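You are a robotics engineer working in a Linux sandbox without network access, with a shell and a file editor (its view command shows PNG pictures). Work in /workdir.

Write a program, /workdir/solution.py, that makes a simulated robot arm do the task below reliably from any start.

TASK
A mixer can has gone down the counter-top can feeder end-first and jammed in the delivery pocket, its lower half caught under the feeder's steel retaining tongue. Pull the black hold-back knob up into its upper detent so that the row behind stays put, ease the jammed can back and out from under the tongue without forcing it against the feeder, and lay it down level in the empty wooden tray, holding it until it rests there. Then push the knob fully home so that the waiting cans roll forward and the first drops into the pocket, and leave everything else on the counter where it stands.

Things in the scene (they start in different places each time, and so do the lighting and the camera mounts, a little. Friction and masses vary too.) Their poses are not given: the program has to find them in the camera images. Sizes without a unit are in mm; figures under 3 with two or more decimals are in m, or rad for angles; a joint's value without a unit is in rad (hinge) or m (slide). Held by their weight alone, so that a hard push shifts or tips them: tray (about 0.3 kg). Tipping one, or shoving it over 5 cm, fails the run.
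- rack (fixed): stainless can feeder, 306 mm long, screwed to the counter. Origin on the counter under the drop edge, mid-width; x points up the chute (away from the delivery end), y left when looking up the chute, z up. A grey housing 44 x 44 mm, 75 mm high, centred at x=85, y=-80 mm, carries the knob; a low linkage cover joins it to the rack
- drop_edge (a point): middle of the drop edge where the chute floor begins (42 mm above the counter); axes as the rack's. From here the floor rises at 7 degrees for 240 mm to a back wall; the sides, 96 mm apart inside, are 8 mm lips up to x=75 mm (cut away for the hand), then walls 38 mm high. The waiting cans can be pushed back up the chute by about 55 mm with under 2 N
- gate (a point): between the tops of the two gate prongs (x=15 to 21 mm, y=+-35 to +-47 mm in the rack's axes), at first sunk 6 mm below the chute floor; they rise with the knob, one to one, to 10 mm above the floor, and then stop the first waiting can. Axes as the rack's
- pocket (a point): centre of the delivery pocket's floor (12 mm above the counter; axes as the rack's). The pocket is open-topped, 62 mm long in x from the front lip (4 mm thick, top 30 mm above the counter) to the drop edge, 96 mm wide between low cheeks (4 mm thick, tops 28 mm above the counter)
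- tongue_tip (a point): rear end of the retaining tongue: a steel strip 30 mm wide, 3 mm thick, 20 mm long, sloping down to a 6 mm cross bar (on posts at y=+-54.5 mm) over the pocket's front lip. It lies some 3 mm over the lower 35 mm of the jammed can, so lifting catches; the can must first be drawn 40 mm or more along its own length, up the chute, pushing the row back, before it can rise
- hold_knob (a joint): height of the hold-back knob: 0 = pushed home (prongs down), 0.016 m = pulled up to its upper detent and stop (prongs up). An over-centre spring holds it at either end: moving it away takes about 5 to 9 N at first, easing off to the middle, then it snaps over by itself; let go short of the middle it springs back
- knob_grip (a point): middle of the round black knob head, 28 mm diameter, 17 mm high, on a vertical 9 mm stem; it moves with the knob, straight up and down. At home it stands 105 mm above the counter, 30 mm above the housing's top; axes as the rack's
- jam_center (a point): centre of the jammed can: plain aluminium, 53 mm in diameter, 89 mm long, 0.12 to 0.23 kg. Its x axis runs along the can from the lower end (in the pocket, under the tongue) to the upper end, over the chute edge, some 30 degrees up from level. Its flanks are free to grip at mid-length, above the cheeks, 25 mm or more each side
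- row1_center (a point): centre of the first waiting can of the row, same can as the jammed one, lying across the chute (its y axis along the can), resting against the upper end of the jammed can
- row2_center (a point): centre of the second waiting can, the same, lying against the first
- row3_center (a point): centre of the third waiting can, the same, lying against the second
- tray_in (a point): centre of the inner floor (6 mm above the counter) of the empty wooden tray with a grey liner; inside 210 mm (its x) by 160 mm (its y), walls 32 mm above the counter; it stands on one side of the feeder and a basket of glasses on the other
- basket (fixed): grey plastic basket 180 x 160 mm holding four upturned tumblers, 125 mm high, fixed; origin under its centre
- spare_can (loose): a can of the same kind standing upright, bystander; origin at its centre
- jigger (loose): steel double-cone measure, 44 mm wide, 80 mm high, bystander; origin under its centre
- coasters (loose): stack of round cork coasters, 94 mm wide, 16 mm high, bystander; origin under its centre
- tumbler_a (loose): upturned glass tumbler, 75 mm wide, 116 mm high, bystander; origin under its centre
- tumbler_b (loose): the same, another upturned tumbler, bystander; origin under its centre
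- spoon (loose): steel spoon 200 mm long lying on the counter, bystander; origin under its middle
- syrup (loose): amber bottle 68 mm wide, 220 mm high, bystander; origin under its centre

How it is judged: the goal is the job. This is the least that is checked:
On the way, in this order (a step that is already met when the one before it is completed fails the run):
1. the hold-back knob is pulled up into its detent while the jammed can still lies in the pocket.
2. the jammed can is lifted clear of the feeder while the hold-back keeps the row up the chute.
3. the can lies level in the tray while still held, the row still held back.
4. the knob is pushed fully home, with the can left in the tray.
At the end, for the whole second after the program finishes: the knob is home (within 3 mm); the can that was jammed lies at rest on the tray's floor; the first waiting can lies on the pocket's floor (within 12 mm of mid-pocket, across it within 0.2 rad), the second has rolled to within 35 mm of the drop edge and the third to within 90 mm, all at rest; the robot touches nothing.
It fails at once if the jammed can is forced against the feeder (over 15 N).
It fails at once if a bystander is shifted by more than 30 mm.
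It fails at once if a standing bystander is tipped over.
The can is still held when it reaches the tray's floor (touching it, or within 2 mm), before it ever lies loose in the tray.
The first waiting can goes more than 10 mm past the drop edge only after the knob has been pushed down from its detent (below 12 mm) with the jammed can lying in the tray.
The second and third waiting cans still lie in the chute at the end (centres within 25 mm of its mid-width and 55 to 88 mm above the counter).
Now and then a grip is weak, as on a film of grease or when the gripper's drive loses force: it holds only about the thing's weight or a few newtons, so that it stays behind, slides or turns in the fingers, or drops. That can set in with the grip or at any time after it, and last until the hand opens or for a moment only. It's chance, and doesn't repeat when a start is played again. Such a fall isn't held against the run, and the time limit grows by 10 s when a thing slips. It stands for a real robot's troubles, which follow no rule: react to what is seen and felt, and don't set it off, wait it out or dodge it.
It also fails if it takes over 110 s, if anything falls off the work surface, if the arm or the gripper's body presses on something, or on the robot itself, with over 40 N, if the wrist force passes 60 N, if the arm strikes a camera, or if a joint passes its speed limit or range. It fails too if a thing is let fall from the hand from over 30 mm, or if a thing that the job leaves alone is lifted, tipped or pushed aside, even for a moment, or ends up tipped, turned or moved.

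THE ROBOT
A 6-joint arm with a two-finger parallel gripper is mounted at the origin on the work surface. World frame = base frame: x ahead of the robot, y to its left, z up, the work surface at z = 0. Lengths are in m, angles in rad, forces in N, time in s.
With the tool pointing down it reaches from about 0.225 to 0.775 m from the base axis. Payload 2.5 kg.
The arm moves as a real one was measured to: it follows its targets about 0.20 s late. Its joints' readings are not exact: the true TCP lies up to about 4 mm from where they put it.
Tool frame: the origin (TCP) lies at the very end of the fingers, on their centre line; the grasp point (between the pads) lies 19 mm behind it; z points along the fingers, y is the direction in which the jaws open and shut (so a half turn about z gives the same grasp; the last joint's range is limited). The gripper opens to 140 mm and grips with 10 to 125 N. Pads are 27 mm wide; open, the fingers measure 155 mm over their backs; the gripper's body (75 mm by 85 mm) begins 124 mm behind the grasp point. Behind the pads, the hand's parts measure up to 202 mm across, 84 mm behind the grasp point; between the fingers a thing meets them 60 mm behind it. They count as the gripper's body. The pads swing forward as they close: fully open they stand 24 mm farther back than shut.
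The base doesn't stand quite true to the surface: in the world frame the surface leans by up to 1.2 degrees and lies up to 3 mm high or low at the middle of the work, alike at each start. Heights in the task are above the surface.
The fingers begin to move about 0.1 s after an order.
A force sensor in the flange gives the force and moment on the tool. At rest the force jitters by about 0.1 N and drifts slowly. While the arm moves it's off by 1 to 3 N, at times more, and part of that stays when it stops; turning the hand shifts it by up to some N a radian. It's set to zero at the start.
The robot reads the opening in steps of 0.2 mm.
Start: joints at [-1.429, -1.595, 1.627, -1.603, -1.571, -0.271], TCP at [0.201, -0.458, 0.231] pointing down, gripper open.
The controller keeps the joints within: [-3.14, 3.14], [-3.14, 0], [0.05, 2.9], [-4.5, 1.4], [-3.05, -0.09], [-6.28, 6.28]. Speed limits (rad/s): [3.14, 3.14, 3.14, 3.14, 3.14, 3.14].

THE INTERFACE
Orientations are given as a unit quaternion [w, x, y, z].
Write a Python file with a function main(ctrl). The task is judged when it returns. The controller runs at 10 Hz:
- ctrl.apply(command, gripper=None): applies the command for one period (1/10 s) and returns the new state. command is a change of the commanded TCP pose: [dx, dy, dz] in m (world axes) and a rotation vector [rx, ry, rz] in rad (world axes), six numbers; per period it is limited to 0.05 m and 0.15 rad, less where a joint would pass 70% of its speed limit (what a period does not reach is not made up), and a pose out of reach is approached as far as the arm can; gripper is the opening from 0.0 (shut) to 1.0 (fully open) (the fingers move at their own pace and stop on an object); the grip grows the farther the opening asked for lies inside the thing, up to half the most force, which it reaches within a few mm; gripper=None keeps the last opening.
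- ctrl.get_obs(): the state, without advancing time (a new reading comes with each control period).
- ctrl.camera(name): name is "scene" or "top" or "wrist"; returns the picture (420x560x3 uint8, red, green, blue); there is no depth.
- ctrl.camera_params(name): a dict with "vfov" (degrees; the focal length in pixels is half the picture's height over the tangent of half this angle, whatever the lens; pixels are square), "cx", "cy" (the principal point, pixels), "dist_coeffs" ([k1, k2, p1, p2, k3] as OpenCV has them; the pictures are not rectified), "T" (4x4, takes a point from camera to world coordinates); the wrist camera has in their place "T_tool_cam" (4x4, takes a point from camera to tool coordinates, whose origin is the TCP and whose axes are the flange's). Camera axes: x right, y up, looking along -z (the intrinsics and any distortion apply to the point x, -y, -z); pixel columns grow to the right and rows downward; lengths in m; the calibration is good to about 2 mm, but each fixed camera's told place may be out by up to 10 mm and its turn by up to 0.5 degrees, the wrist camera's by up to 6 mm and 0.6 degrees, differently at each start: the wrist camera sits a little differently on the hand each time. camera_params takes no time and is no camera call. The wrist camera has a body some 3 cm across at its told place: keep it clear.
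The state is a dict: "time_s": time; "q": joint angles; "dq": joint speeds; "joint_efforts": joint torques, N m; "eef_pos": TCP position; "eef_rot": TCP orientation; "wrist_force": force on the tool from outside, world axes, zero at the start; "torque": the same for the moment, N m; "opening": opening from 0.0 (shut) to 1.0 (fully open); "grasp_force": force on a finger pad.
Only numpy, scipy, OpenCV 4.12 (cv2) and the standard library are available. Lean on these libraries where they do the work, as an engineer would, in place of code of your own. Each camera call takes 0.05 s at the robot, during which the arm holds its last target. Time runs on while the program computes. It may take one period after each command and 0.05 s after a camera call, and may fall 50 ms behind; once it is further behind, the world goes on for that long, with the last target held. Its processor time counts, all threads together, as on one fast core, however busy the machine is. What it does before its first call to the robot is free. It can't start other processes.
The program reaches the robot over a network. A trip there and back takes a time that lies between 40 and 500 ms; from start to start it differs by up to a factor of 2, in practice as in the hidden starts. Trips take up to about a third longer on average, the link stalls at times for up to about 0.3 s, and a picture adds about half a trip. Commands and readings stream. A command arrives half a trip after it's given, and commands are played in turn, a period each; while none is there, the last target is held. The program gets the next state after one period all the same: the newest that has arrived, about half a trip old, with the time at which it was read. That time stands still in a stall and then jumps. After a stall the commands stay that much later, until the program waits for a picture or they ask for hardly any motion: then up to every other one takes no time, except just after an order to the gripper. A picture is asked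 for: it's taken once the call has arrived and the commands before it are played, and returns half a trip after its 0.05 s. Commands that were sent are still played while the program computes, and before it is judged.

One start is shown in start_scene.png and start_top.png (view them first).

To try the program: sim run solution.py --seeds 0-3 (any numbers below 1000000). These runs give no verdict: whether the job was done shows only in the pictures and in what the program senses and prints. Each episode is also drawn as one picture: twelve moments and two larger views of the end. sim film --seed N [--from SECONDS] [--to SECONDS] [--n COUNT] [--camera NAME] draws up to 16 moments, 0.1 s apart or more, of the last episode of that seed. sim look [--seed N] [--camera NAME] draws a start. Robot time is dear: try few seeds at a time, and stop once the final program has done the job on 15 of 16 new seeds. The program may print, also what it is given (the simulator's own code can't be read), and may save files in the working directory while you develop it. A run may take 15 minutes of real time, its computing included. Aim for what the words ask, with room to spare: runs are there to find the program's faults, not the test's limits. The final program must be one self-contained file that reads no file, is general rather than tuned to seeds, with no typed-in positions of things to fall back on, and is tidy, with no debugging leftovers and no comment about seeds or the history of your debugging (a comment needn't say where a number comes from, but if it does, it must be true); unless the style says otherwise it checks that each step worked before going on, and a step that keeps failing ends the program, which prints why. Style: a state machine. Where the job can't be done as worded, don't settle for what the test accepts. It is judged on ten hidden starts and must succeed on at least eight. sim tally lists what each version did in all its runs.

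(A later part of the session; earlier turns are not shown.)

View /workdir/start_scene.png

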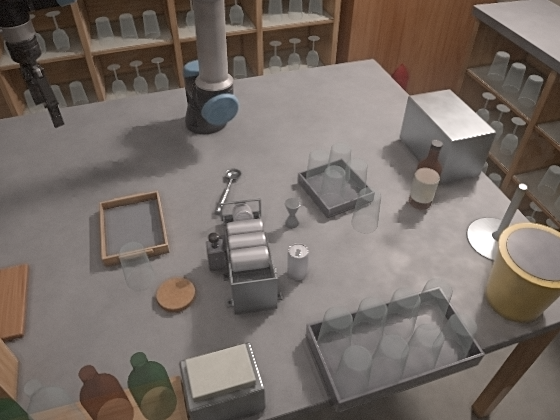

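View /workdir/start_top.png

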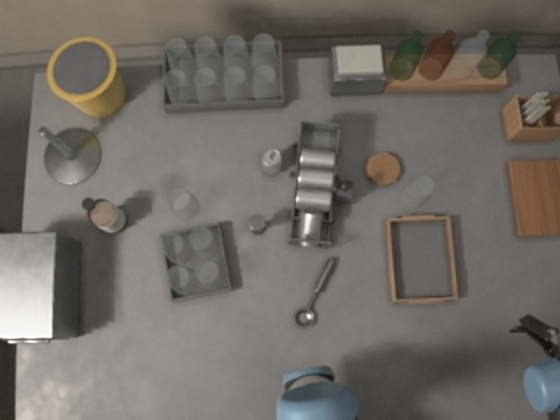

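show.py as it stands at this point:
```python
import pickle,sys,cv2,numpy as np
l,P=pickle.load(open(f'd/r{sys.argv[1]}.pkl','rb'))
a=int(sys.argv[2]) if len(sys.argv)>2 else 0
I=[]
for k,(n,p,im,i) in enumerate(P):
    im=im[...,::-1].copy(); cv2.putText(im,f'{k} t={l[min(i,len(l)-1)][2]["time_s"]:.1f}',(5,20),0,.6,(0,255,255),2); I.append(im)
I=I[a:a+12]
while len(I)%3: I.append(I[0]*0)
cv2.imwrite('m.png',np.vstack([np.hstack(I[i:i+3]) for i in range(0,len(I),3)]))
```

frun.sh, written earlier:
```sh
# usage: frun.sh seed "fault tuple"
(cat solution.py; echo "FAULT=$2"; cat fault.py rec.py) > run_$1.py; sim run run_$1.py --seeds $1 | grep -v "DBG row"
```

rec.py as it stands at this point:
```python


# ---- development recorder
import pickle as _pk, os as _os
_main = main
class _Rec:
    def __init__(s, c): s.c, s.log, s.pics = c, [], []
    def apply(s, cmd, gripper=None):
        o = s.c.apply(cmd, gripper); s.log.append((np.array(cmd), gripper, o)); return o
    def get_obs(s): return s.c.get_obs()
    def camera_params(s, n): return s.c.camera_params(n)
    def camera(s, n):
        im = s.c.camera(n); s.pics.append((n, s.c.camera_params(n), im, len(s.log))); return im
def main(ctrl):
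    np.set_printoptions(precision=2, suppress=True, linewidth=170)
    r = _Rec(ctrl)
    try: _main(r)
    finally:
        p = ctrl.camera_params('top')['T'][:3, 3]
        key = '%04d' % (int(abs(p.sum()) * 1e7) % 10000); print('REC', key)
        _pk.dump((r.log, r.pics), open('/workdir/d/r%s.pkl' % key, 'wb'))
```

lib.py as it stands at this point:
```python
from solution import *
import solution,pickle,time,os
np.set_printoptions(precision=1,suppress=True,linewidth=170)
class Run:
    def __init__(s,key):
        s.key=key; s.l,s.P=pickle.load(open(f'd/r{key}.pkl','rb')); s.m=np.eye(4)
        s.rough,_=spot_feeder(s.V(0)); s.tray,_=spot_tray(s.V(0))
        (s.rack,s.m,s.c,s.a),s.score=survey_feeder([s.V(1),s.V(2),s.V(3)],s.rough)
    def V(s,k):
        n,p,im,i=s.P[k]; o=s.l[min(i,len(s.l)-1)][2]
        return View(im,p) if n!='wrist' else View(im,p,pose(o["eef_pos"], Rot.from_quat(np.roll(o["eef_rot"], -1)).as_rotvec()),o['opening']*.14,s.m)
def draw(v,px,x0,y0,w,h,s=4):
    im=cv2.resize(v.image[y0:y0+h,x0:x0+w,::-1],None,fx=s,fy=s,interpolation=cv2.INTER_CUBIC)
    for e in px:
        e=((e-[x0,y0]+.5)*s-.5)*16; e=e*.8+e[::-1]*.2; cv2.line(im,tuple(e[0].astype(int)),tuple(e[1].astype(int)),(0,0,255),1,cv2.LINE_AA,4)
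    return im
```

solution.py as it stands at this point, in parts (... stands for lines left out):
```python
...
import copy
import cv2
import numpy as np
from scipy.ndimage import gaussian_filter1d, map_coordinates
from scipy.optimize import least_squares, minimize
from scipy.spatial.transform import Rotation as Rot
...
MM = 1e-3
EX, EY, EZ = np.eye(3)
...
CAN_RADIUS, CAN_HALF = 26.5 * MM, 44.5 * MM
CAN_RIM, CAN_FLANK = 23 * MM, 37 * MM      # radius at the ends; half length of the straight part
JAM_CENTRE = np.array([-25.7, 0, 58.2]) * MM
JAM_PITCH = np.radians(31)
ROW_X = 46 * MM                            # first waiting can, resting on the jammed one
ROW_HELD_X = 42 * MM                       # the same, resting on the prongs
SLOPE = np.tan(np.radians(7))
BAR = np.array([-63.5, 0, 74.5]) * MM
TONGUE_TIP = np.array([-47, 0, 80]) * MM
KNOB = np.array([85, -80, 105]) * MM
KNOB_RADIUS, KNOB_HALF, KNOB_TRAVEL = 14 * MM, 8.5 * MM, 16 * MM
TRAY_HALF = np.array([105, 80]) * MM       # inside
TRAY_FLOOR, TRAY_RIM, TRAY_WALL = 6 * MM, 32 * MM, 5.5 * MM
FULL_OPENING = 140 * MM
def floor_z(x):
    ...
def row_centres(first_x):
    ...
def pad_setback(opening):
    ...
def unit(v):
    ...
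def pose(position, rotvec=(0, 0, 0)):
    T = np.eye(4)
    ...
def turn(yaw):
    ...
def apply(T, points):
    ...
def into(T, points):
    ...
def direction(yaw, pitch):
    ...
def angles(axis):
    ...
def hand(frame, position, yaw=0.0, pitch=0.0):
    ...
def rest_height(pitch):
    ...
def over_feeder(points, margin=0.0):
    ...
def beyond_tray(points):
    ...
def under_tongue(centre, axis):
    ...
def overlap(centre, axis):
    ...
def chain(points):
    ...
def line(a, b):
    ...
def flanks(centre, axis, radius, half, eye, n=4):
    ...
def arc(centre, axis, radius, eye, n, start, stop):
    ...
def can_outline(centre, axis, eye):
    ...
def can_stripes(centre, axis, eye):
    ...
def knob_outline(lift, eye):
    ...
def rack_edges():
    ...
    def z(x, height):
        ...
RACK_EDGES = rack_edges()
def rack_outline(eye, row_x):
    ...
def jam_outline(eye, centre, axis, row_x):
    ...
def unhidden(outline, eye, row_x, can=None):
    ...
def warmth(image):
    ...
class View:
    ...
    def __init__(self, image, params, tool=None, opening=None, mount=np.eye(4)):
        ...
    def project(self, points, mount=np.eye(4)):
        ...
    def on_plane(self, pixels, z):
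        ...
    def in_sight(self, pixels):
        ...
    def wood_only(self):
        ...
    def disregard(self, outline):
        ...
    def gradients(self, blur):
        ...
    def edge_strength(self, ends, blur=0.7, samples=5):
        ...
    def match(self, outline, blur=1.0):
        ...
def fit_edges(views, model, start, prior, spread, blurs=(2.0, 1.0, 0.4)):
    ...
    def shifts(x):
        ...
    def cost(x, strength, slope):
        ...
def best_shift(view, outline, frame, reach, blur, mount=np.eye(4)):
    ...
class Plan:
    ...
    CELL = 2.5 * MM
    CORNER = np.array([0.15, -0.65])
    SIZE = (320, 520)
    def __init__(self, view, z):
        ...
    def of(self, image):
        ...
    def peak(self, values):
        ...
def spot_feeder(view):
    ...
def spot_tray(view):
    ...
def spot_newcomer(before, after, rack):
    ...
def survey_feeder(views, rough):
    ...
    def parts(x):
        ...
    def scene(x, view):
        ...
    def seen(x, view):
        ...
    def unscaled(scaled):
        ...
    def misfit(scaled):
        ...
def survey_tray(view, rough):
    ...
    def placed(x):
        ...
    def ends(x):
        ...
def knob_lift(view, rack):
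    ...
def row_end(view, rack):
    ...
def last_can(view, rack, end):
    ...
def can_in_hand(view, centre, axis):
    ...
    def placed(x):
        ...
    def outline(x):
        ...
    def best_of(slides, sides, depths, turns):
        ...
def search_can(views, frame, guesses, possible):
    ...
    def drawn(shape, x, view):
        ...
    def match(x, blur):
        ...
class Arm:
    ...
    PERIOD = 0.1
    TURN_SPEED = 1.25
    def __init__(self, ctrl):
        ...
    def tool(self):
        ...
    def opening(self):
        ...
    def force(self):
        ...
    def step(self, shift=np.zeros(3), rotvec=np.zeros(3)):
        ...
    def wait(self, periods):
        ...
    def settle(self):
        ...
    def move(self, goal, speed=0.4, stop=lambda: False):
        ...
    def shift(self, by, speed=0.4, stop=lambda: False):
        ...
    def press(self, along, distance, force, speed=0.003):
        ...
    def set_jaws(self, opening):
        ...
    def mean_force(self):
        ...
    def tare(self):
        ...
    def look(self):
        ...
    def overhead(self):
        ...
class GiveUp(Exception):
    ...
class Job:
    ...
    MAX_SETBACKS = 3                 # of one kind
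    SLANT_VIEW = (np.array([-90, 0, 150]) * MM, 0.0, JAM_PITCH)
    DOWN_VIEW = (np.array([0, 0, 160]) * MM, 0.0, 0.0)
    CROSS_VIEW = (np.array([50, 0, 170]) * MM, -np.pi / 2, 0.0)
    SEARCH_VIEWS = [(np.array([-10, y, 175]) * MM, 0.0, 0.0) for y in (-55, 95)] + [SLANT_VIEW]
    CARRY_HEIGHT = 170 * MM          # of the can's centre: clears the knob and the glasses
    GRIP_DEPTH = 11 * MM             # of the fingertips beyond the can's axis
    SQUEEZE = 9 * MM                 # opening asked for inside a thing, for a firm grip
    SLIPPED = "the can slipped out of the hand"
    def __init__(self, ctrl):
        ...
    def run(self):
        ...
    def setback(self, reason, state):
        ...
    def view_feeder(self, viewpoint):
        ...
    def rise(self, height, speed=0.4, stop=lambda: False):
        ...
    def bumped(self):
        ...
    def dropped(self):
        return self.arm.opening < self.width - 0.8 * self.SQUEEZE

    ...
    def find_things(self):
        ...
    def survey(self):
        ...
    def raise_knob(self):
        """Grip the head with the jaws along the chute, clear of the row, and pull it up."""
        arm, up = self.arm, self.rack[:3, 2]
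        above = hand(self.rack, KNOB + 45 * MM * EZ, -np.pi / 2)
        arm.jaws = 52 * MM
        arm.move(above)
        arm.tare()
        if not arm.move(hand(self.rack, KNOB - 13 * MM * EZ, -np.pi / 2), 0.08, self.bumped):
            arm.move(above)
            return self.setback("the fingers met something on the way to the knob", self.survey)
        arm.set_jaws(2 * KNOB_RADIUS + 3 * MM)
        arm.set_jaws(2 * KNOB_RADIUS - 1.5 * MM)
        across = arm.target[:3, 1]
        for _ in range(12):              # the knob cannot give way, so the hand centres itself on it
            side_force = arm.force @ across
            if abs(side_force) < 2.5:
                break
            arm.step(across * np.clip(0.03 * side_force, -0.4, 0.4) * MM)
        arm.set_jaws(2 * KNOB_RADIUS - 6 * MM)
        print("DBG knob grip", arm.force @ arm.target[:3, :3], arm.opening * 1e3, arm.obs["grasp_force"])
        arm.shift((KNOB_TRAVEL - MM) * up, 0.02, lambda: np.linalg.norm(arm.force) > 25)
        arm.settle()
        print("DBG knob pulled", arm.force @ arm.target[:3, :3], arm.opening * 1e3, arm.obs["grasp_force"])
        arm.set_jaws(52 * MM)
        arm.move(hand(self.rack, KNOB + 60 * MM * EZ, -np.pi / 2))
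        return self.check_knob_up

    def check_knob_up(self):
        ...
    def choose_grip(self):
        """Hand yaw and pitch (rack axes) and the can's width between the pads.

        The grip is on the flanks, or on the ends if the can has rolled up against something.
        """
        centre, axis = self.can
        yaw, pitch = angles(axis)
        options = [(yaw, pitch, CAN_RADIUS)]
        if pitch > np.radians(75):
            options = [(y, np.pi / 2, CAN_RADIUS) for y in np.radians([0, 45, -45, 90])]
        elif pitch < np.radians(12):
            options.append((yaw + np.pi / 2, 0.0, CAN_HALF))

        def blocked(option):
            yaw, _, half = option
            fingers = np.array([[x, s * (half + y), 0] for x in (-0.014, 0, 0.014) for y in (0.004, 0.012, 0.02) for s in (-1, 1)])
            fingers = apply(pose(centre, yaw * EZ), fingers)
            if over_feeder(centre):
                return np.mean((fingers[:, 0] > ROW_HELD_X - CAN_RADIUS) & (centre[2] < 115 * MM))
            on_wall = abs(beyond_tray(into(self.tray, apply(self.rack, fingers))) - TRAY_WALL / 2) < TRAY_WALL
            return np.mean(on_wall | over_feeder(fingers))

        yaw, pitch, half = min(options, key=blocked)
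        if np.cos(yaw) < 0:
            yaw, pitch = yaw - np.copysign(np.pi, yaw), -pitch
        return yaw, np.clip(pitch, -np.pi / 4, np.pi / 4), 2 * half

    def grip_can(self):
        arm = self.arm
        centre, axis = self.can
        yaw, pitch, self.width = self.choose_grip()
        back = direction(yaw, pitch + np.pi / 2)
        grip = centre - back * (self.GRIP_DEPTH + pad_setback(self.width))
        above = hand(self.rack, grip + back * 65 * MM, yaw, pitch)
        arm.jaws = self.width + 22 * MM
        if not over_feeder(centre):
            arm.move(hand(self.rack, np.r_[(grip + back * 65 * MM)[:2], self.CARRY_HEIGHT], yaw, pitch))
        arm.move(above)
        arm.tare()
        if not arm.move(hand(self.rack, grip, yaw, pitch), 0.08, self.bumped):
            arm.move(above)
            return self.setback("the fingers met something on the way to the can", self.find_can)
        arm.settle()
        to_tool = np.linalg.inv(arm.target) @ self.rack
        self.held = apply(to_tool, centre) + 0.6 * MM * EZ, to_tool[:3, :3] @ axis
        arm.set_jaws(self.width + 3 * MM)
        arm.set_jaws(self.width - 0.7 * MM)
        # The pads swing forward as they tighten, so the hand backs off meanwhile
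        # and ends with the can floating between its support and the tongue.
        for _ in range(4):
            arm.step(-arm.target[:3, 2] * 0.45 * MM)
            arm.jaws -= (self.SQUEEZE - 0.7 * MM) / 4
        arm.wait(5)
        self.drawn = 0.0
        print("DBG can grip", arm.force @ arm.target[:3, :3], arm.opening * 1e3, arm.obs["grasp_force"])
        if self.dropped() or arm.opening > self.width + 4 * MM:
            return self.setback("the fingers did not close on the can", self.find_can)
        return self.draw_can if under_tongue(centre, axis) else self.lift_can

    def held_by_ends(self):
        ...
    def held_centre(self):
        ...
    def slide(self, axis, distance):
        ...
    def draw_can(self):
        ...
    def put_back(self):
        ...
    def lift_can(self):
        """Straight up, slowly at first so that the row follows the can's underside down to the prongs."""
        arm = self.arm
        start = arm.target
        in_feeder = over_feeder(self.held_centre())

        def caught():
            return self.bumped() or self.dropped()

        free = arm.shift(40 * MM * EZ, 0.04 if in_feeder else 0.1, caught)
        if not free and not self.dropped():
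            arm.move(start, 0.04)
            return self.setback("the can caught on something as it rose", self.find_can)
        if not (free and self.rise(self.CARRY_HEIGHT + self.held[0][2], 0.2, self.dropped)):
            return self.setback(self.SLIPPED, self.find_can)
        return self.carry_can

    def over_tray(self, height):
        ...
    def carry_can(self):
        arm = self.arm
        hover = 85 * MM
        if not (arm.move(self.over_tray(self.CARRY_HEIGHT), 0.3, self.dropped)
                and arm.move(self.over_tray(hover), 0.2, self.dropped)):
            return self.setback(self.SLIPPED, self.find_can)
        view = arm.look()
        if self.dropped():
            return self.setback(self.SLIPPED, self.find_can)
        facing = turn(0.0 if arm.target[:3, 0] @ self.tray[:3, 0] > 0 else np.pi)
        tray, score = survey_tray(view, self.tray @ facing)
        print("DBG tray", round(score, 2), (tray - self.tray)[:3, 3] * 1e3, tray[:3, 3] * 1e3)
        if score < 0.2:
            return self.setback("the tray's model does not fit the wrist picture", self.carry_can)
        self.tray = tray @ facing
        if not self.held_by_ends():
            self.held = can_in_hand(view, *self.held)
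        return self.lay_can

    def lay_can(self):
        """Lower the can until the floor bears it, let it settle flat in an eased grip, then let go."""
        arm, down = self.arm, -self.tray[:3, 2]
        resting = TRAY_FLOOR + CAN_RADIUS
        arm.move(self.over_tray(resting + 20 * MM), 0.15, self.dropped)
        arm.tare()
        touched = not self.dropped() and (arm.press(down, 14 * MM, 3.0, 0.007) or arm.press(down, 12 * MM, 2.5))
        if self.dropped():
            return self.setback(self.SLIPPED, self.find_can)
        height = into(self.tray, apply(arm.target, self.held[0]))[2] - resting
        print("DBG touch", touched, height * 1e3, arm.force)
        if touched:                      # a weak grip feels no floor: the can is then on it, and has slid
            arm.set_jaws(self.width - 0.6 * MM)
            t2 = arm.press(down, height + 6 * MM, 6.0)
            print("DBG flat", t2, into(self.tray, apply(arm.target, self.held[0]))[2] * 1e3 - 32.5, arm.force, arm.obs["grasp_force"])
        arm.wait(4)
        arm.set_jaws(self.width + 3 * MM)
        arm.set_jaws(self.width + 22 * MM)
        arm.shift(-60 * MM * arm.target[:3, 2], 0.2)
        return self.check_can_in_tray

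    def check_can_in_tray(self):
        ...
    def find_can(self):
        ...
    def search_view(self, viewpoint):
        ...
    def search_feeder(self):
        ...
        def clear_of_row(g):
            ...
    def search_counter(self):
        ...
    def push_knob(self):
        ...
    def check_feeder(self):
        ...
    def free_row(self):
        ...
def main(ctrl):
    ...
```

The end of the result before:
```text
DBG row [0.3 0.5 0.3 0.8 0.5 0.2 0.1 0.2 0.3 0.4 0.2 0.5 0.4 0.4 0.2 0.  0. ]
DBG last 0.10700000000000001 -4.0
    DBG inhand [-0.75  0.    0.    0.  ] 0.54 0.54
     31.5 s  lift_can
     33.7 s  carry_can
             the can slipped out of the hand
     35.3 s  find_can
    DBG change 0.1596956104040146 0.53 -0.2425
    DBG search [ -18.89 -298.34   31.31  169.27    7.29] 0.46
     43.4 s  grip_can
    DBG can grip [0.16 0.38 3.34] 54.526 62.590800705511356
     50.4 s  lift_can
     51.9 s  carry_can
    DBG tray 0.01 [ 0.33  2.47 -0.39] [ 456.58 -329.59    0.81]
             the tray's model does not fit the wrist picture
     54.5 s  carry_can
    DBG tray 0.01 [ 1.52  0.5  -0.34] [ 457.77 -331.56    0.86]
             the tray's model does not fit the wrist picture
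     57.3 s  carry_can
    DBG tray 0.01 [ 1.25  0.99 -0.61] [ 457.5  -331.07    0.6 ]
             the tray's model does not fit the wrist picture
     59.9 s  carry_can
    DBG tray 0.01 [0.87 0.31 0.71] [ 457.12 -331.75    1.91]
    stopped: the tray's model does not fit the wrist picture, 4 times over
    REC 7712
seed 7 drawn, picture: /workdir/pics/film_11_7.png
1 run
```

```bash
cd /workdir; python3 show.py 7712 7
```

View /workdir/m.png

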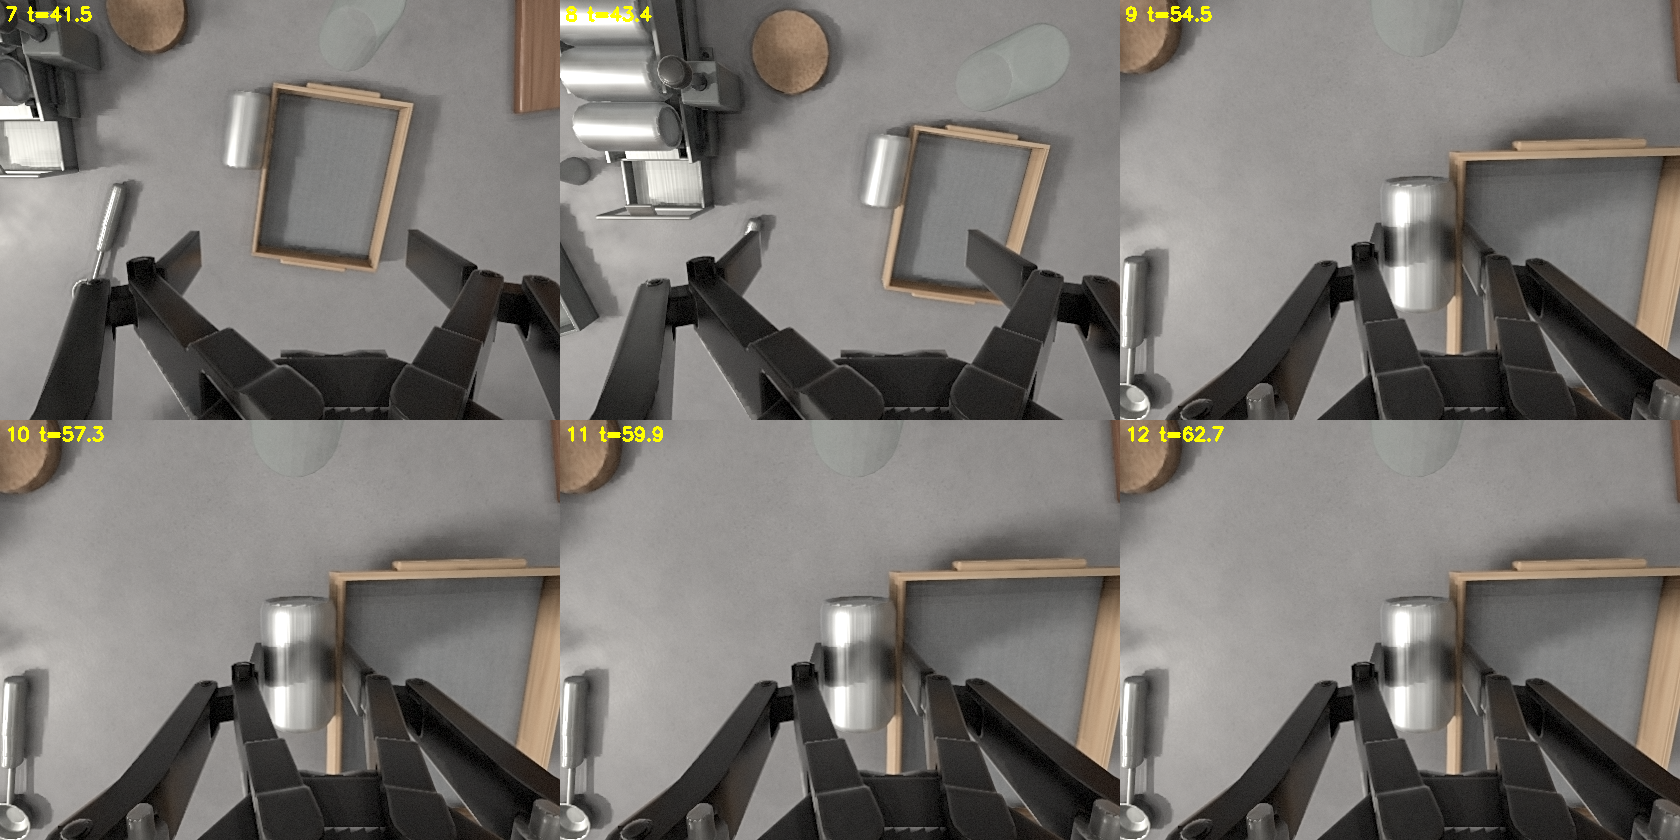

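```bash
cd /workdir; python3 - <<'E'
s=open('solution.py').read()
def rep(a,b):
    global s
    assert s.count(a)==1,a
    s=s.replace(a,b)
def between(a,b,new):
    global s
    i=s.index(a); j=s.index(b,i); s=s[:i]+new+s[j:]
between('        def blocked(option)','        yaw, pitch, half = min','''        def blocked(option):
            """The share of the fingers' sweep, with a margin, that something else takes up."""
            yaw, _, half = option
            sweep = np.array([[x, s * (half / MM + y), 0] for x in (-14, 0, 14) for y in range(-10, 31, 4) for s in (-1, 1)])
            sweep = apply(pose(centre, yaw * EZ), sweep * MM)
            if over_feeder(centre):
                return np.mean((sweep[:, 0] > ROW_HELD_X - CAN_RADIUS) & (centre[2] < 115 * MM))
            on_wall = abs(beyond_tray(into(self.tray, apply(self.rack, sweep))) - TRAY_WALL / 2) < TRAY_WALL
            return np.mean(on_wall | over_feeder(sweep))

''')
rep('''        arm.jaws = self.width + 22 * MM
        if not over_feeder(centre):
''','''        arm.jaws = self.width + (22 if over_feeder(centre) else 30) * MM
        if not over_feeder(centre):
''')
rep('''arm.opening > self.width + 4 * MM:
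            return self.setback("the fingers did not close on the can", self.find_can)''','''arm.opening > self.width + 0.6 * MM:
            return self.setback("the fingers did not close on the can alone", self.find_can)''')
open('solution.py','w').write(s)
E
bash frun.sh 7 "('carry_can',8,4,58)" | tail -n +17
```

```text
    DBG inhand [-1.5   0.75  6.    0.  ] 0.53 0.53
     31.7 s  lift_can
     33.8 s  carry_can
             the can slipped out of the hand
     35.4 s  find_can
    DBG change 0.15893717110157013 0.5325 -0.2425
    DBG search [ -14.77 -298.65   32.18  169.23    6.57] 0.45
     43.4 s  grip_can
    DBG can grip [0.08 0.05 1.77] 87.162 65.92357392597478
     51.6 s  lift_can
     53.1 s  carry_can
    DBG tray 0.37 [1.8  2.55 5.17] [ 458.06 -329.54    6.38]
     57.1 s  lay_can
    DBG touch True 2.1473842020333853 [-1.28  2.56  9.49]
    DBG flat True 1.5996966303342148 [-1.68  2.81 11.12] 26.005347669124603
     65.8 s  check_can_in_tray
    DBG search [16.88  2.53 34.98 90.62  5.18] 0.49
     68.1 s  push_knob
    DBG push True 1.6832329703021647 [-3.45  0.39  7.83]
     75.5 s  check_feeder
    DBG end -0.0005 0.093
    done: the can lies in the tray, the knob is home and the row has moved up
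    REC 7712
seed 7 drawn, picture: /workdir/pics/film_12_7.png
1 run
```

```bash
cd /workdir; python3 - <<'E'
s=open('solution.py').read()
def rep(a,b):
    global s
    assert s.count(a)==1,a
    s=s.replace(a,b)
rep('''        """Straight up, slowly at first so that the row follows the can's underside down to the prongs."""
        arm = self.arm
        start = arm.target
        in_feeder = over_feeder(self.held_centre())
''','''        """Raise the can. A drawn one first rises slowly, square to its axis, so the row follows it gently."""
        arm = self.arm
        start = arm.target
        up, speed = (-start[:3, 2], 0.035) if self.drawn else (EZ, 0.06)
''')
rep("arm.shift(40 * MM * EZ, 0.04 if in_feeder else 0.1, caught)","arm.shift(40 * MM * up, speed, caught)")
open('solution.py','w').write(s)
E
for a in "8 ('lift_can',10,9,62)" "9 ('lift_can',22,9,62)" "10 ('lift_can',26,9,62)" "11 ('carry_can',27,6,62)"; do set -- $a; bash frun.sh $1 "$2" | grep -v -e "knob" -e "DBG lift" -e "DBG find" -e printed; done
```

```text
seed 8: ran (77.52 s, 2.33 s of it while the program computed)
  peaks (forces smoothed over 0.04 s; joint_speed as a share of its limit): {'wrist_N': 14.67, 'joint_speed': 0.48}
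      0.0 s  find_things
      0.0 s  survey
    DBG survey 0.534 [570.82  60.13   2.38] [ 5.82 10.13  2.38] [-0.13 -0.59  8.7 ] [ 2.28  1.27 -2.14] [-25.91  -0.42  58.02] [-0.2  31.26]
     21.6 s  grip_can
    DBG can grip [0.73 0.09 2.92] 49.551 63.446317333728075
     27.1 s  draw_can
    DBG slide 47.87949925822277 [3.02 0.38 3.23] 63.625948377884924
    DBG inhand [ 0.   0.  -1.5  0. ] 0.55 0.55
     32.4 s  lift_can
             the can slipped out of the hand
     34.7 s  find_can
    DBG search [-2.22 -0.75 96.13  2.65 35.11] 0.35
     42.2 s  grip_can
    DBG can grip [0.68 0.08 1.86] 49.153000000000006 62.57587060332298
     48.5 s  lift_can
     50.0 s  carry_can
    DBG tray 0.37 [-4.22 -4.77  5.1 ] [ 514.1  -329.65    7.48]
    DBG inhand [ 0.75 -1.5   3.    3.5 ] 0.52 0.54
     54.1 s  lay_can
    DBG touch True 7.0921130539729065 [0.53 1.41 6.25]
    DBG flat True 5.3621076921328665 [-1.51  1.55  9.18] 8.395468443632126
     62.0 s  check_can_in_tray
    DBG search [ 0.79 -4.72 34.06 -0.96  3.47] 0.56
    DBG push True -0.029681086356800335 [-3.04  0.6   7.91]
     72.8 s  check_feeder
    DBG end 0.001 0.08650000000000001
    REC 9744
seed 8 drawn, picture: /workdir/pics/film_13_8.png
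1 run
seed 9: stopped at 48.60 s: the force at the wrist passed 60 N (48.6 s, 1.64 s of it while the program computed)
  peaks (forces smoothed over 0.04 s; joint_speed as a share of its limit): {'wrist_N': 73.99, 'joint_speed': 0.5}
      0.0 s  find_things
      0.1 s  survey
    DBG survey 0.548 [603.87 -17.22   3.3 ] [-8.63 -2.22  3.3 ] [-0.1  -0.72  8.55] [-2.59 -0.07 -2.7 ] [-25.7    1.9   57.48] [ 0.02 30.39]
     21.2 s  grip_can
    DBG can grip [-0.11  0.08  1.88] 49.551 63.62500665883999
     26.8 s  draw_can
    DBG slide 47.520068298300416 [2.75 0.38 1.94] 63.762792226625606
    DBG inhand [-1.5   1.5  -0.75  0.  ] 0.48 0.48
     31.9 s  lift_can
     34.2 s  carry_can
             the can slipped out of the hand
     35.5 s  find_can
    DBG change 0.19501018524169922 0.5525 -0.16750000000000004
    DBG search [-133.   -218.77   41.38  172.53    3.  ] 0.36
     46.2 s  grip_can
seed 9 drawn, picture: /workdir/pics/film_14_9.png
1 run
seed 10: stopped at 47.63 s: the force at the wrist passed 60 N (47.63 s, 1.68 s of it while the program computed)
  peaks (forces smoothed over 0.04 s; joint_speed as a share of its limit): {'wrist_N': 60.0, 'joint_speed': 0.5}
      0.0 s  find_things
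      0.1 s  survey
    DBG survey 0.538 [608.7  -25.72   2.65] [ 3.7  -0.72  2.65] [-0.4  -0.52 -9.54] [3.13 2.2  1.29] [-25.31  -3.15  58.54] [ 0.85 30.98]
     19.7 s  grip_can
    DBG can grip [0.85 0.01 2.23] 49.551 63.71517532970756
     24.8 s  draw_can
    DBG slide 46.99508337164156 [3.08 0.5  2.38] 63.88532757293433
    DBG inhand [-1.5   0.75  1.5  -2.  ] 0.52 0.52
     29.7 s  lift_can
     32.1 s  carry_can
             the can slipped out of the hand
     33.7 s  find_can
    DBG change 0.10803956538438797 0.5825 -0.13
    DBG search [ 18.33 -62.74  34.15 165.66  -5.67] 0.38
     43.7 s  grip_can
seed 10 drawn, picture: /workdir/pics/film_15_10.png
1 run
seed 11: stopped at 40.03 s: the force at the wrist passed 60 N (40.03 s, 1.24 s of it while the program computed)
  peaks (forces smoothed over 0.04 s; joint_speed as a share of its limit): {'wrist_N': 61.05, 'joint_speed': 0.47}
      0.0 s  find_things
      0.1 s  survey
    DBG survey 0.565 [561.66 -46.11   3.27] [11.66 -1.11  3.27] [-0.45 -0.42 -0.54] [-1.38  3.5   1.08] [-25.97   2.42  57.37] [ 0.95 29.77]
     21.9 s  grip_can
    DBG can grip [-0.38 -0.03  1.83] 49.551 63.62834606319666
     27.7 s  draw_can
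    DBG slide 47.4514182121265 [2.89 0.51 1.88] 63.76899305731058
    DBG inhand [-0.75  0.75  1.5   0.  ] 0.61 0.61
     32.8 s  lift_can
     35.2 s  carry_can
    DBG tray 0.42 [ 5.03 -2.08  2.51] [ 466.69 -325.69    5.79]
    DBG inhand [15.   1.5 -1.5 -3.5] 0.23 0.38
     38.8 s  lay_can
seed 11 drawn, picture: /workdir/pics/film_16_11.png
1 run
```

```bash
cd /workdir; sim film --seed 11 --from 37.4 --to 40 --n 8 --camera wrist; cp pics/$(ls -t pics|head -1) m.png
```

View /workdir/m.png

View /workdir/pics/film_14_9.png

View /workdir/pics/film_15_10.png

```bash
cd /workdir; ls -lt d | head
```

```text
picture: /workdir/pics/part_3_11.png
```

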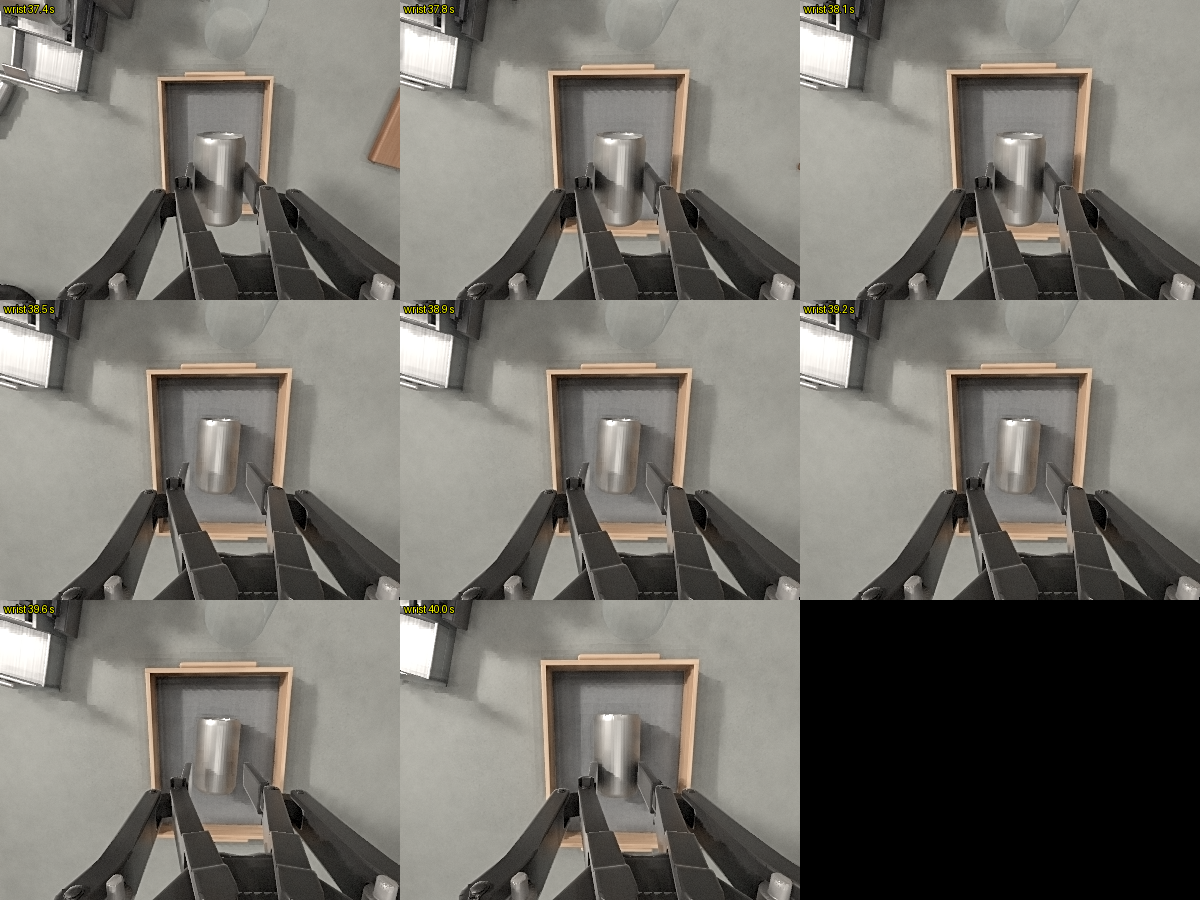

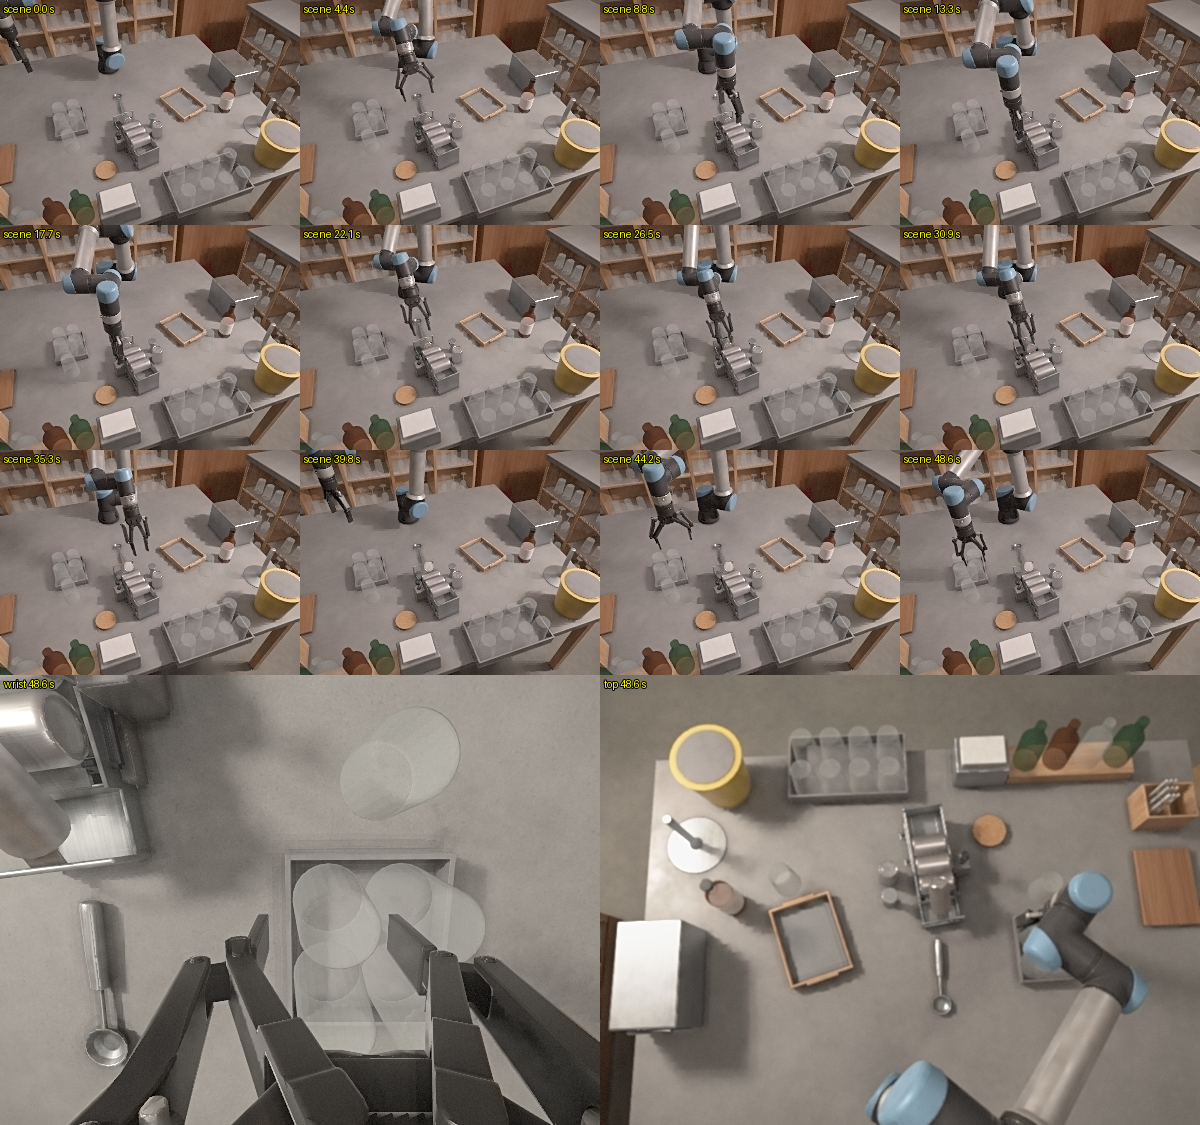

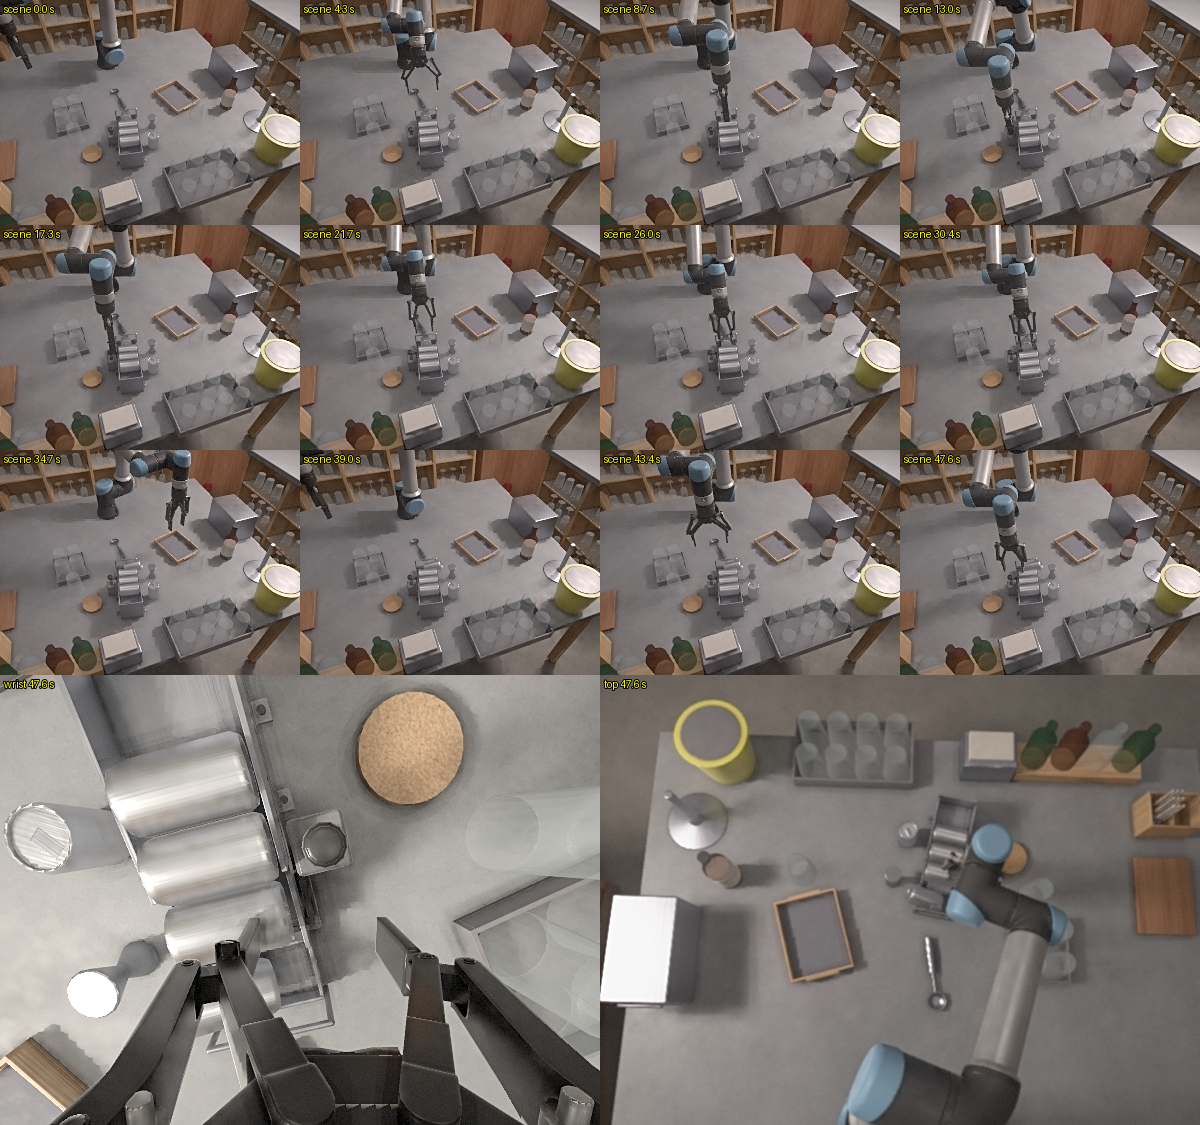

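```text
total 85508
-rw-r--r-- 1 agent agent  8878329 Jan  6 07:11 r9744.pkl
-rw-r--r-- 1 agent agent  8899259 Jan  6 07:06 r7712.pkl
-rw-r--r-- 1 agent agent  6680335 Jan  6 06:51 r5629.pkl
-rw-r--r-- 1 agent agent  9611785 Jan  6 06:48 r3301.pkl
-rw-r--r-- 1 agent agent  8895073 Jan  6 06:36 r5639.pkl
-rw-r--r-- 1 agent agent  6676747 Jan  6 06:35 r1646.pkl
-rw-r--r-- 1 agent agent  6676149 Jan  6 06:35 r5287.pkl
-rw-r--r-- 1 agent agent  6672561 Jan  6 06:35 r4621.pkl
-rw-r--r-- 1 agent agent 10969232 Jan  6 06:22 r0773.pkl
```

```bash
cd /workdir; python3 - <<'E'
s=open('solution.py').read()
def rep(a,b):
    global s
    assert s.count(a)==1,a
    s=s.replace(a,b)
rep("        return self.arm.opening < self.width - 0.8 * self.SQUEEZE","        return not -0.8 * self.SQUEEZE < self.arm.opening - self.width < 1.5 * MM")
rep("resting + 20 * MM), 0.15","resting + 30 * MM), 0.15")
rep("arm.press(down, 14 * MM, 3.0, 0.007)","arm.press(down, 24 * MM, 3.0, 0.008)")
rep("hover = 85 * MM","hover = 80 * MM")
open('solution.py','w').write(s)
s=open('rec.py').read()
s=s.replace("len(s.log))); return im","len(s.log))); _pk.dump(s.pics[-1], s.f); s.f.flush(); return im")
s=s.replace("s.c, s.log, s.pics = c, [], []","""
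        s.c, s.log, s.pics = c, [], []
        key = '%04d' % (int(abs(c.camera_params('top')['T'][:3, 3].sum()) * 1e7) % 10000); print('REC', key)
        s.f = open('/workdir/d/s%s.pkl' % key, 'wb')""")
s=s.replace("gripper, o)); return o","gripper, o)); _pk.dump(s.log[-1], s.f); s.f.flush(); return o")
s=s[:s.index("    try: _main")]+"    _main(r)\n"
open('rec.py','w').write(s)
open('load.py','w').write('''import pickle,os
def load(key):
    if not os.path.exists(f'd/s{key}.pkl'): return pickle.load(open(f'd/r{key}.pkl','rb'))
    f=open(f'd/s{key}.pkl','rb'); l,P=[],[]
    while True:
        try: x=pickle.load(f)
        except Exception: return l,P
        (l if len(x)==3 else P).append(x)
''')
E
sed -i "s/^l,P=pickle.load.*/from load import load; l,P=load(sys.argv[1])/" show.py; sed -i "s/s.l,s.P=pickle.load(open(f'd\/r{key}.pkl','rb'))/s.l,s.P=load(key)/; 1a from load import load" lib.py
cat solution.py rec.py > run.py; sim run run.py --seeds 12-19 | grep -v -e "DBG row" -e printed -e " s  " -e "DBG find" -e "DBG lift" -e "DBG knob grip" -e drawn
```

```text
seed 12: ran (67.59 s, 1.42 s of it while the program computed)
  peaks (forces smoothed over 0.04 s; joint_speed as a share of its limit): {'wrist_N': 21.19, 'joint_speed': 0.47}
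    REC 2895
    DBG survey 0.582 [566.96  55.86   1.18] [ 9.46 -4.14  1.18] [-0.28 -0.71 -9.  ] [-0.1  -0.18 -5.42] [-25.96  -0.77  58.11] [ 0.15 30.05]
    DBG knob pulled [-0.82  1.61 -3.88] 24.477000000000004 62.221295312047005
    DBG can grip [0.33 0.1  2.69] 49.551 63.579078912734985
    DBG slide 47.24804490124671 [3.37 0.5  2.74] 63.73292684555054
    DBG inhand [ 0.    0.   -0.75  0.  ] 0.55 0.55
    DBG tray 0.39 [-8.    3.43 -4.96] [446.46 334.28  -3.78]
    DBG inhand [ 0.    0.75  1.5  -2.  ] 0.49 0.49
    DBG touch True -0.3124204220761803 [-3.36 -1.69  9.51]
    DBG flat True -0.9519954093835103 [-3.88 -1.64 12.39] 8.934150785207748
    DBG search [ -0.28 -11.21  33.63  -2.07   4.26] 0.46
    DBG push True 0.9599544208838684 [-3.21  0.28  7.97]
    DBG end -0.0005 0.08650000000000001
    done: the can lies in the tray, the knob is home and the row has moved up
seed 13: ran (65.03 s, 1.38 s of it while the program computed)
  peaks (forces smoothed over 0.04 s; joint_speed as a share of its limit): {'wrist_N': 15.03, 'joint_speed': 0.51}
    REC 2633
    DBG survey 0.555 [603.17  45.81   2.73] [-9.33 -6.69  2.73] [-0.15 -0.57 -6.48] [-3.04  0.64 -3.78] [-25.53   3.43  57.5 ] [-0.59 30.59]
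    DBG knob pulled [-0.86  1.46 -3.85] 24.477000000000004 62.21808895468712
    DBG can grip [0.08 0.28 2.19] 49.551 63.641356229782104
    DBG slide 47.49483499378255 [3.25 0.81 2.19] 63.79493236541748
    DBG inhand [-0.75  0.   -1.5   0.  ] 0.48 0.48
    DBG tray 0.39 [ 2.96 -0.61  4.37] [ 461.13 -304.79    7.1 ]
    DBG inhand [-1.5   0.75  1.5   0.  ] 0.43 0.45
    DBG touch True -0.8550231833324498 [-1.43  0.74  6.42]
    DBG flat True -1.6998969578191954 [-2.32  1.66 11.03] 8.813722282648087
    DBG search [ 0.72 -0.55 32.87 -0.25  3.18] 0.48
    DBG push True 0.3594713942037392 [-2.85  0.5   7.62]
    DBG end 0.0015 0.08650000000000001
    done: the can lies in the tray, the knob is home and the row has moved up
seed 14: ran (63.84 s, 1.6 s of it while the program computed)
  peaks (forces smoothed over 0.04 s; joint_speed as a share of its limit): {'wrist_N': 11.75, 'joint_speed': 0.49}
    REC 5911
    DBG survey 0.559 [601.31  -8.95   3.75] [ 3.81 -8.95  3.75] [-0.06 -0.57 11.02] [-0.73  1.85 -0.92] [-25.8   -0.32  57.24] [ 0.35 30.53]
    DBG knob pulled [-1.03  1.47 -4.2 ] 24.477000000000004 62.21481129527092
    DBG can grip [0.42 0.43 2.42] 49.551 63.530726191440365
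    DBG slide 47.802719109097445 [3.12 0.52 2.43] 63.704985854424194
    DBG inhand [-0.75  1.5  -0.75  0.  ] 0.54 0.54
    DBG tray 0.36 [ 2.01 -1.51  3.35] [ 478.32 -300.46    7.09]
    DBG inhand [-3.    1.5   5.25  0.  ] 0.44 0.46
    DBG touch True -0.7235414233786319 [-1.44  1.43  5.01]
    DBG flat True -1.983586731562756 [-2.95  2.31 11.2 ] 8.940320760011673
    DBG search [ 0.46 -0.16 31.95  0.14  3.19] 0.5
    DBG push True 0.08299695642978444 [-2.43  0.47  6.43]
    DBG end 0.0 0.08650000000000001
    done: the can lies in the tray, the knob is home and the row has moved up
seed 15: ran (65.21 s, 1.59 s of it while the program computed)
  peaks (forces smoothed over 0.04 s; joint_speed as a share of its limit): {'wrist_N': 17.48, 'joint_speed': 0.49}
    REC 7014
    DBG survey 0.572 [593.06  42.03   1.34] [10.56 -0.47  1.34] [  0.33  -0.39 -12.53] [ 3.17  0.93 -5.71] [-26.08  -1.88  57.56] [ 0.95 30.04]
    DBG knob pulled [-0.97 -0.15 -3.77] 24.676 62.21246503293514
    DBG can grip [0.68 0.19 3.26] 49.551 63.675896781496704
    DBG slide 47.65743724079545 [3.06 0.55 3.26] 63.847567308694124
    DBG inhand [ 0.   -0.75  0.    0.  ] 0.54 0.54
    DBG tray 0.36 [-4.7  -8.78  3.99] [ 468.36 -299.24    5.33]
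    DBG inhand [ 3.   -0.75  0.75 -6.5 ] 0.47 0.48
    DBG touch True -0.21410234351939422 [-2.42  1.99  8.94]
    DBG flat True -0.8796171005225659 [-2.25  2.12 10.82] 9.143153429031372
    DBG search [  1.01 -12.79  33.46  -0.58   2.61] 0.49
    DBG push True 2.804287558883012 [-3.07  0.37  7.73]
    DBG end 0.0005 0.07150000000000001
    done: the can lies in the tray, the knob is home and the row has moved up
seed 16: ran (60.59 s, 1.41 s of it while the program computed)
  peaks (forces smoothed over 0.04 s; joint_speed as a share of its limit): {'wrist_N': 13.81, 'joint_speed': 0.49}
    REC 3397
    DBG survey 0.531 [585.74  -0.99   3.05] [13.24 11.51  3.05] [ 0.07 -0.62 -3.86] [-0.57  3.4  -3.11] [-25.88  -3.38  57.7 ] [ 1.43 29.97]
    DBG knob pulled [-1.27  2.28 -3.79] 24.477000000000004 62.215737104415894
    DBG can grip [0.99 0.04 2.84] 49.551 63.69097234681249
    DBG slide 47.42831524564744 [2.75 0.41 2.87] 63.84790163487196
    DBG inhand [ 0.    0.   -2.25  0.  ] 0.53 0.54
    DBG tray 0.37 [-2.97 -4.95  4.69] [ 517.77 -323.44    7.74]
    DBG inhand [-0.75  0.   -0.75  1.5 ] 0.47 0.48
    DBG touch True -0.9328666291279486 [-1.57  1.08  6.95]
    DBG flat True -1.6496380368605514 [-1.1   1.03  8.6 ] 9.002664238214493
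    DBG search [ 0.08 -0.36 33.87 -0.22  2.64] 0.49
    DBG push True 0.8126451537487783 [-3.88  0.86  8.67]
    DBG end 0.001 0.08650000000000001
    done: the can lies in the tray, the knob is home and the row has moved up
seed 17: ran (63.99 s, 1.42 s of it while the program computed)
  peaks (forces smoothed over 0.04 s; joint_speed as a share of its limit): {'wrist_N': 14.54, 'joint_speed': 0.5}
    REC 1272
    DBG survey 0.563 [602.24 -31.     4.23] [ 14.74 -11.     4.23] [-0.25 -0.25 -3.79] [ 0.81 -2.11 -4.91] [-26.    -0.96  58.1 ] [ 1.04 30.86]
    DBG knob pulled [-1.43  4.33 -4.26] 24.477000000000004 62.220139279961586
    DBG can grip [0.64 0.   2.06] 49.551 63.46707328688353
    DBG slide 47.72686179768924 [2.51 0.53 2.44] 63.61642782809213
    DBG inhand [-0.75  0.    2.25  1.5 ] 0.5 0.51
    DBG tray 0.38 [-0.05  7.93 -5.83] [514.69 329.42  -1.6 ]
    DBG inhand [-1.5  0.   0.   0. ] 0.61 0.6
    DBG touch True -0.26395552470837025 [-1.01 -0.5   5.27]
    DBG flat True -1.2245464914627924 [-1.97 -1.29 10.18] 8.67928683757782
    DBG search [-0.1  -0.46 29.46  0.95  3.52] 0.53
    DBG push True 0.3126177296677163 [-3.42  0.72  8.58]
    DBG end -0.0015 0.0975
    done: the can lies in the tray, the knob is home and the row has moved up
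seed 18: ran (67.18 s, 1.52 s of it while the program computed)
  peaks (forces smoothed over 0.04 s; joint_speed as a share of its limit): {'wrist_N': 16.65, 'joint_speed': 0.47}
    REC 8461
    DBG survey 0.557 [575.08  31.06   2.78] [ 7.58 -3.94  2.78] [  0.14  -0.63 -11.57] [-0.99  3.41 -3.99] [-25.52   0.26  57.4 ] [ 0.07 30.49]
    DBG knob pulled [-1.21 -0.33 -3.68] 24.477000000000004 62.216039299964905
    DBG can grip [ 0.49 -0.04  3.34] 49.551 63.520062966272235
    DBG slide 47.4590618074122 [3.34 0.6  3.55] 63.704686467535794
    DBG inhand [-1.5   0.75 -0.75  1.5 ] 0.53 0.53
    DBG tray 0.4 [-3.08  6.   -4.6 ] [514.5  302.06  -1.82]
    DBG inhand [-1.5   0.75  3.75  0.  ] 0.57 0.58
    DBG touch True -0.15429220914311287 [-1.87 -0.05  4.7 ]
    DBG flat True -1.216475012720629 [-2.95 -0.78 11.18] 8.811871111392975
    DBG search [-0.49  0.1  28.01 -0.12  1.65] 0.56
    DBG push True 0.7619146747838146 [-2.54  0.76  5.7 ]
    DBG end -0.0005 0.059000000000000004
    done: the can lies in the tray, the knob is home and the row has moved up
seed 19: ran (61.82 s, 1.58 s of it while the program computed)
  peaks (forces smoothed over 0.04 s; joint_speed as a share of its limit): {'wrist_N': 13.77, 'joint_speed': 0.49}
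    REC 5584
    DBG survey 0.53 [577.08  53.34   1.82] [ -2.92 -11.66   1.82] [ -0.43  -0.65 -12.58] [ 2.84  0.85 -1.44] [-25.41   0.89  58.01] [ 0.45 30.96]
    DBG knob pulled [-0.98  1.66 -3.53] 24.477000000000004 62.21857689321041
    DBG can grip [ 0.73 -0.2   2.56] 49.551 63.64862680435181
    DBG slide 47.289956738335086 [2.82 0.47 2.84] 63.802510499954224
    DBG inhand [-2.25  0.75  0.    0.  ] 0.55 0.55
    DBG tray 0.37 [-4.67 -3.21  4.77] [ 444.9  -332.38    6.59]
    DBG inhand [-4.5  -0.75  2.25  0.  ] 0.44 0.5
    DBG touch True 3.073090275227744 [-1.18  0.61  4.91]
    DBG flat True 1.703044358934072 [-1.36  1.46 10.54] 8.394854664802551
    DBG search [-2.55 -0.64 31.87  0.1   2.59] 0.56
    DBG push True 0.4178816026619847 [-2.74  0.29  6.72]
    DBG end -0.0005 0.0905
    done: the can lies in the tray, the knob is home and the row has moved up
8 run
```

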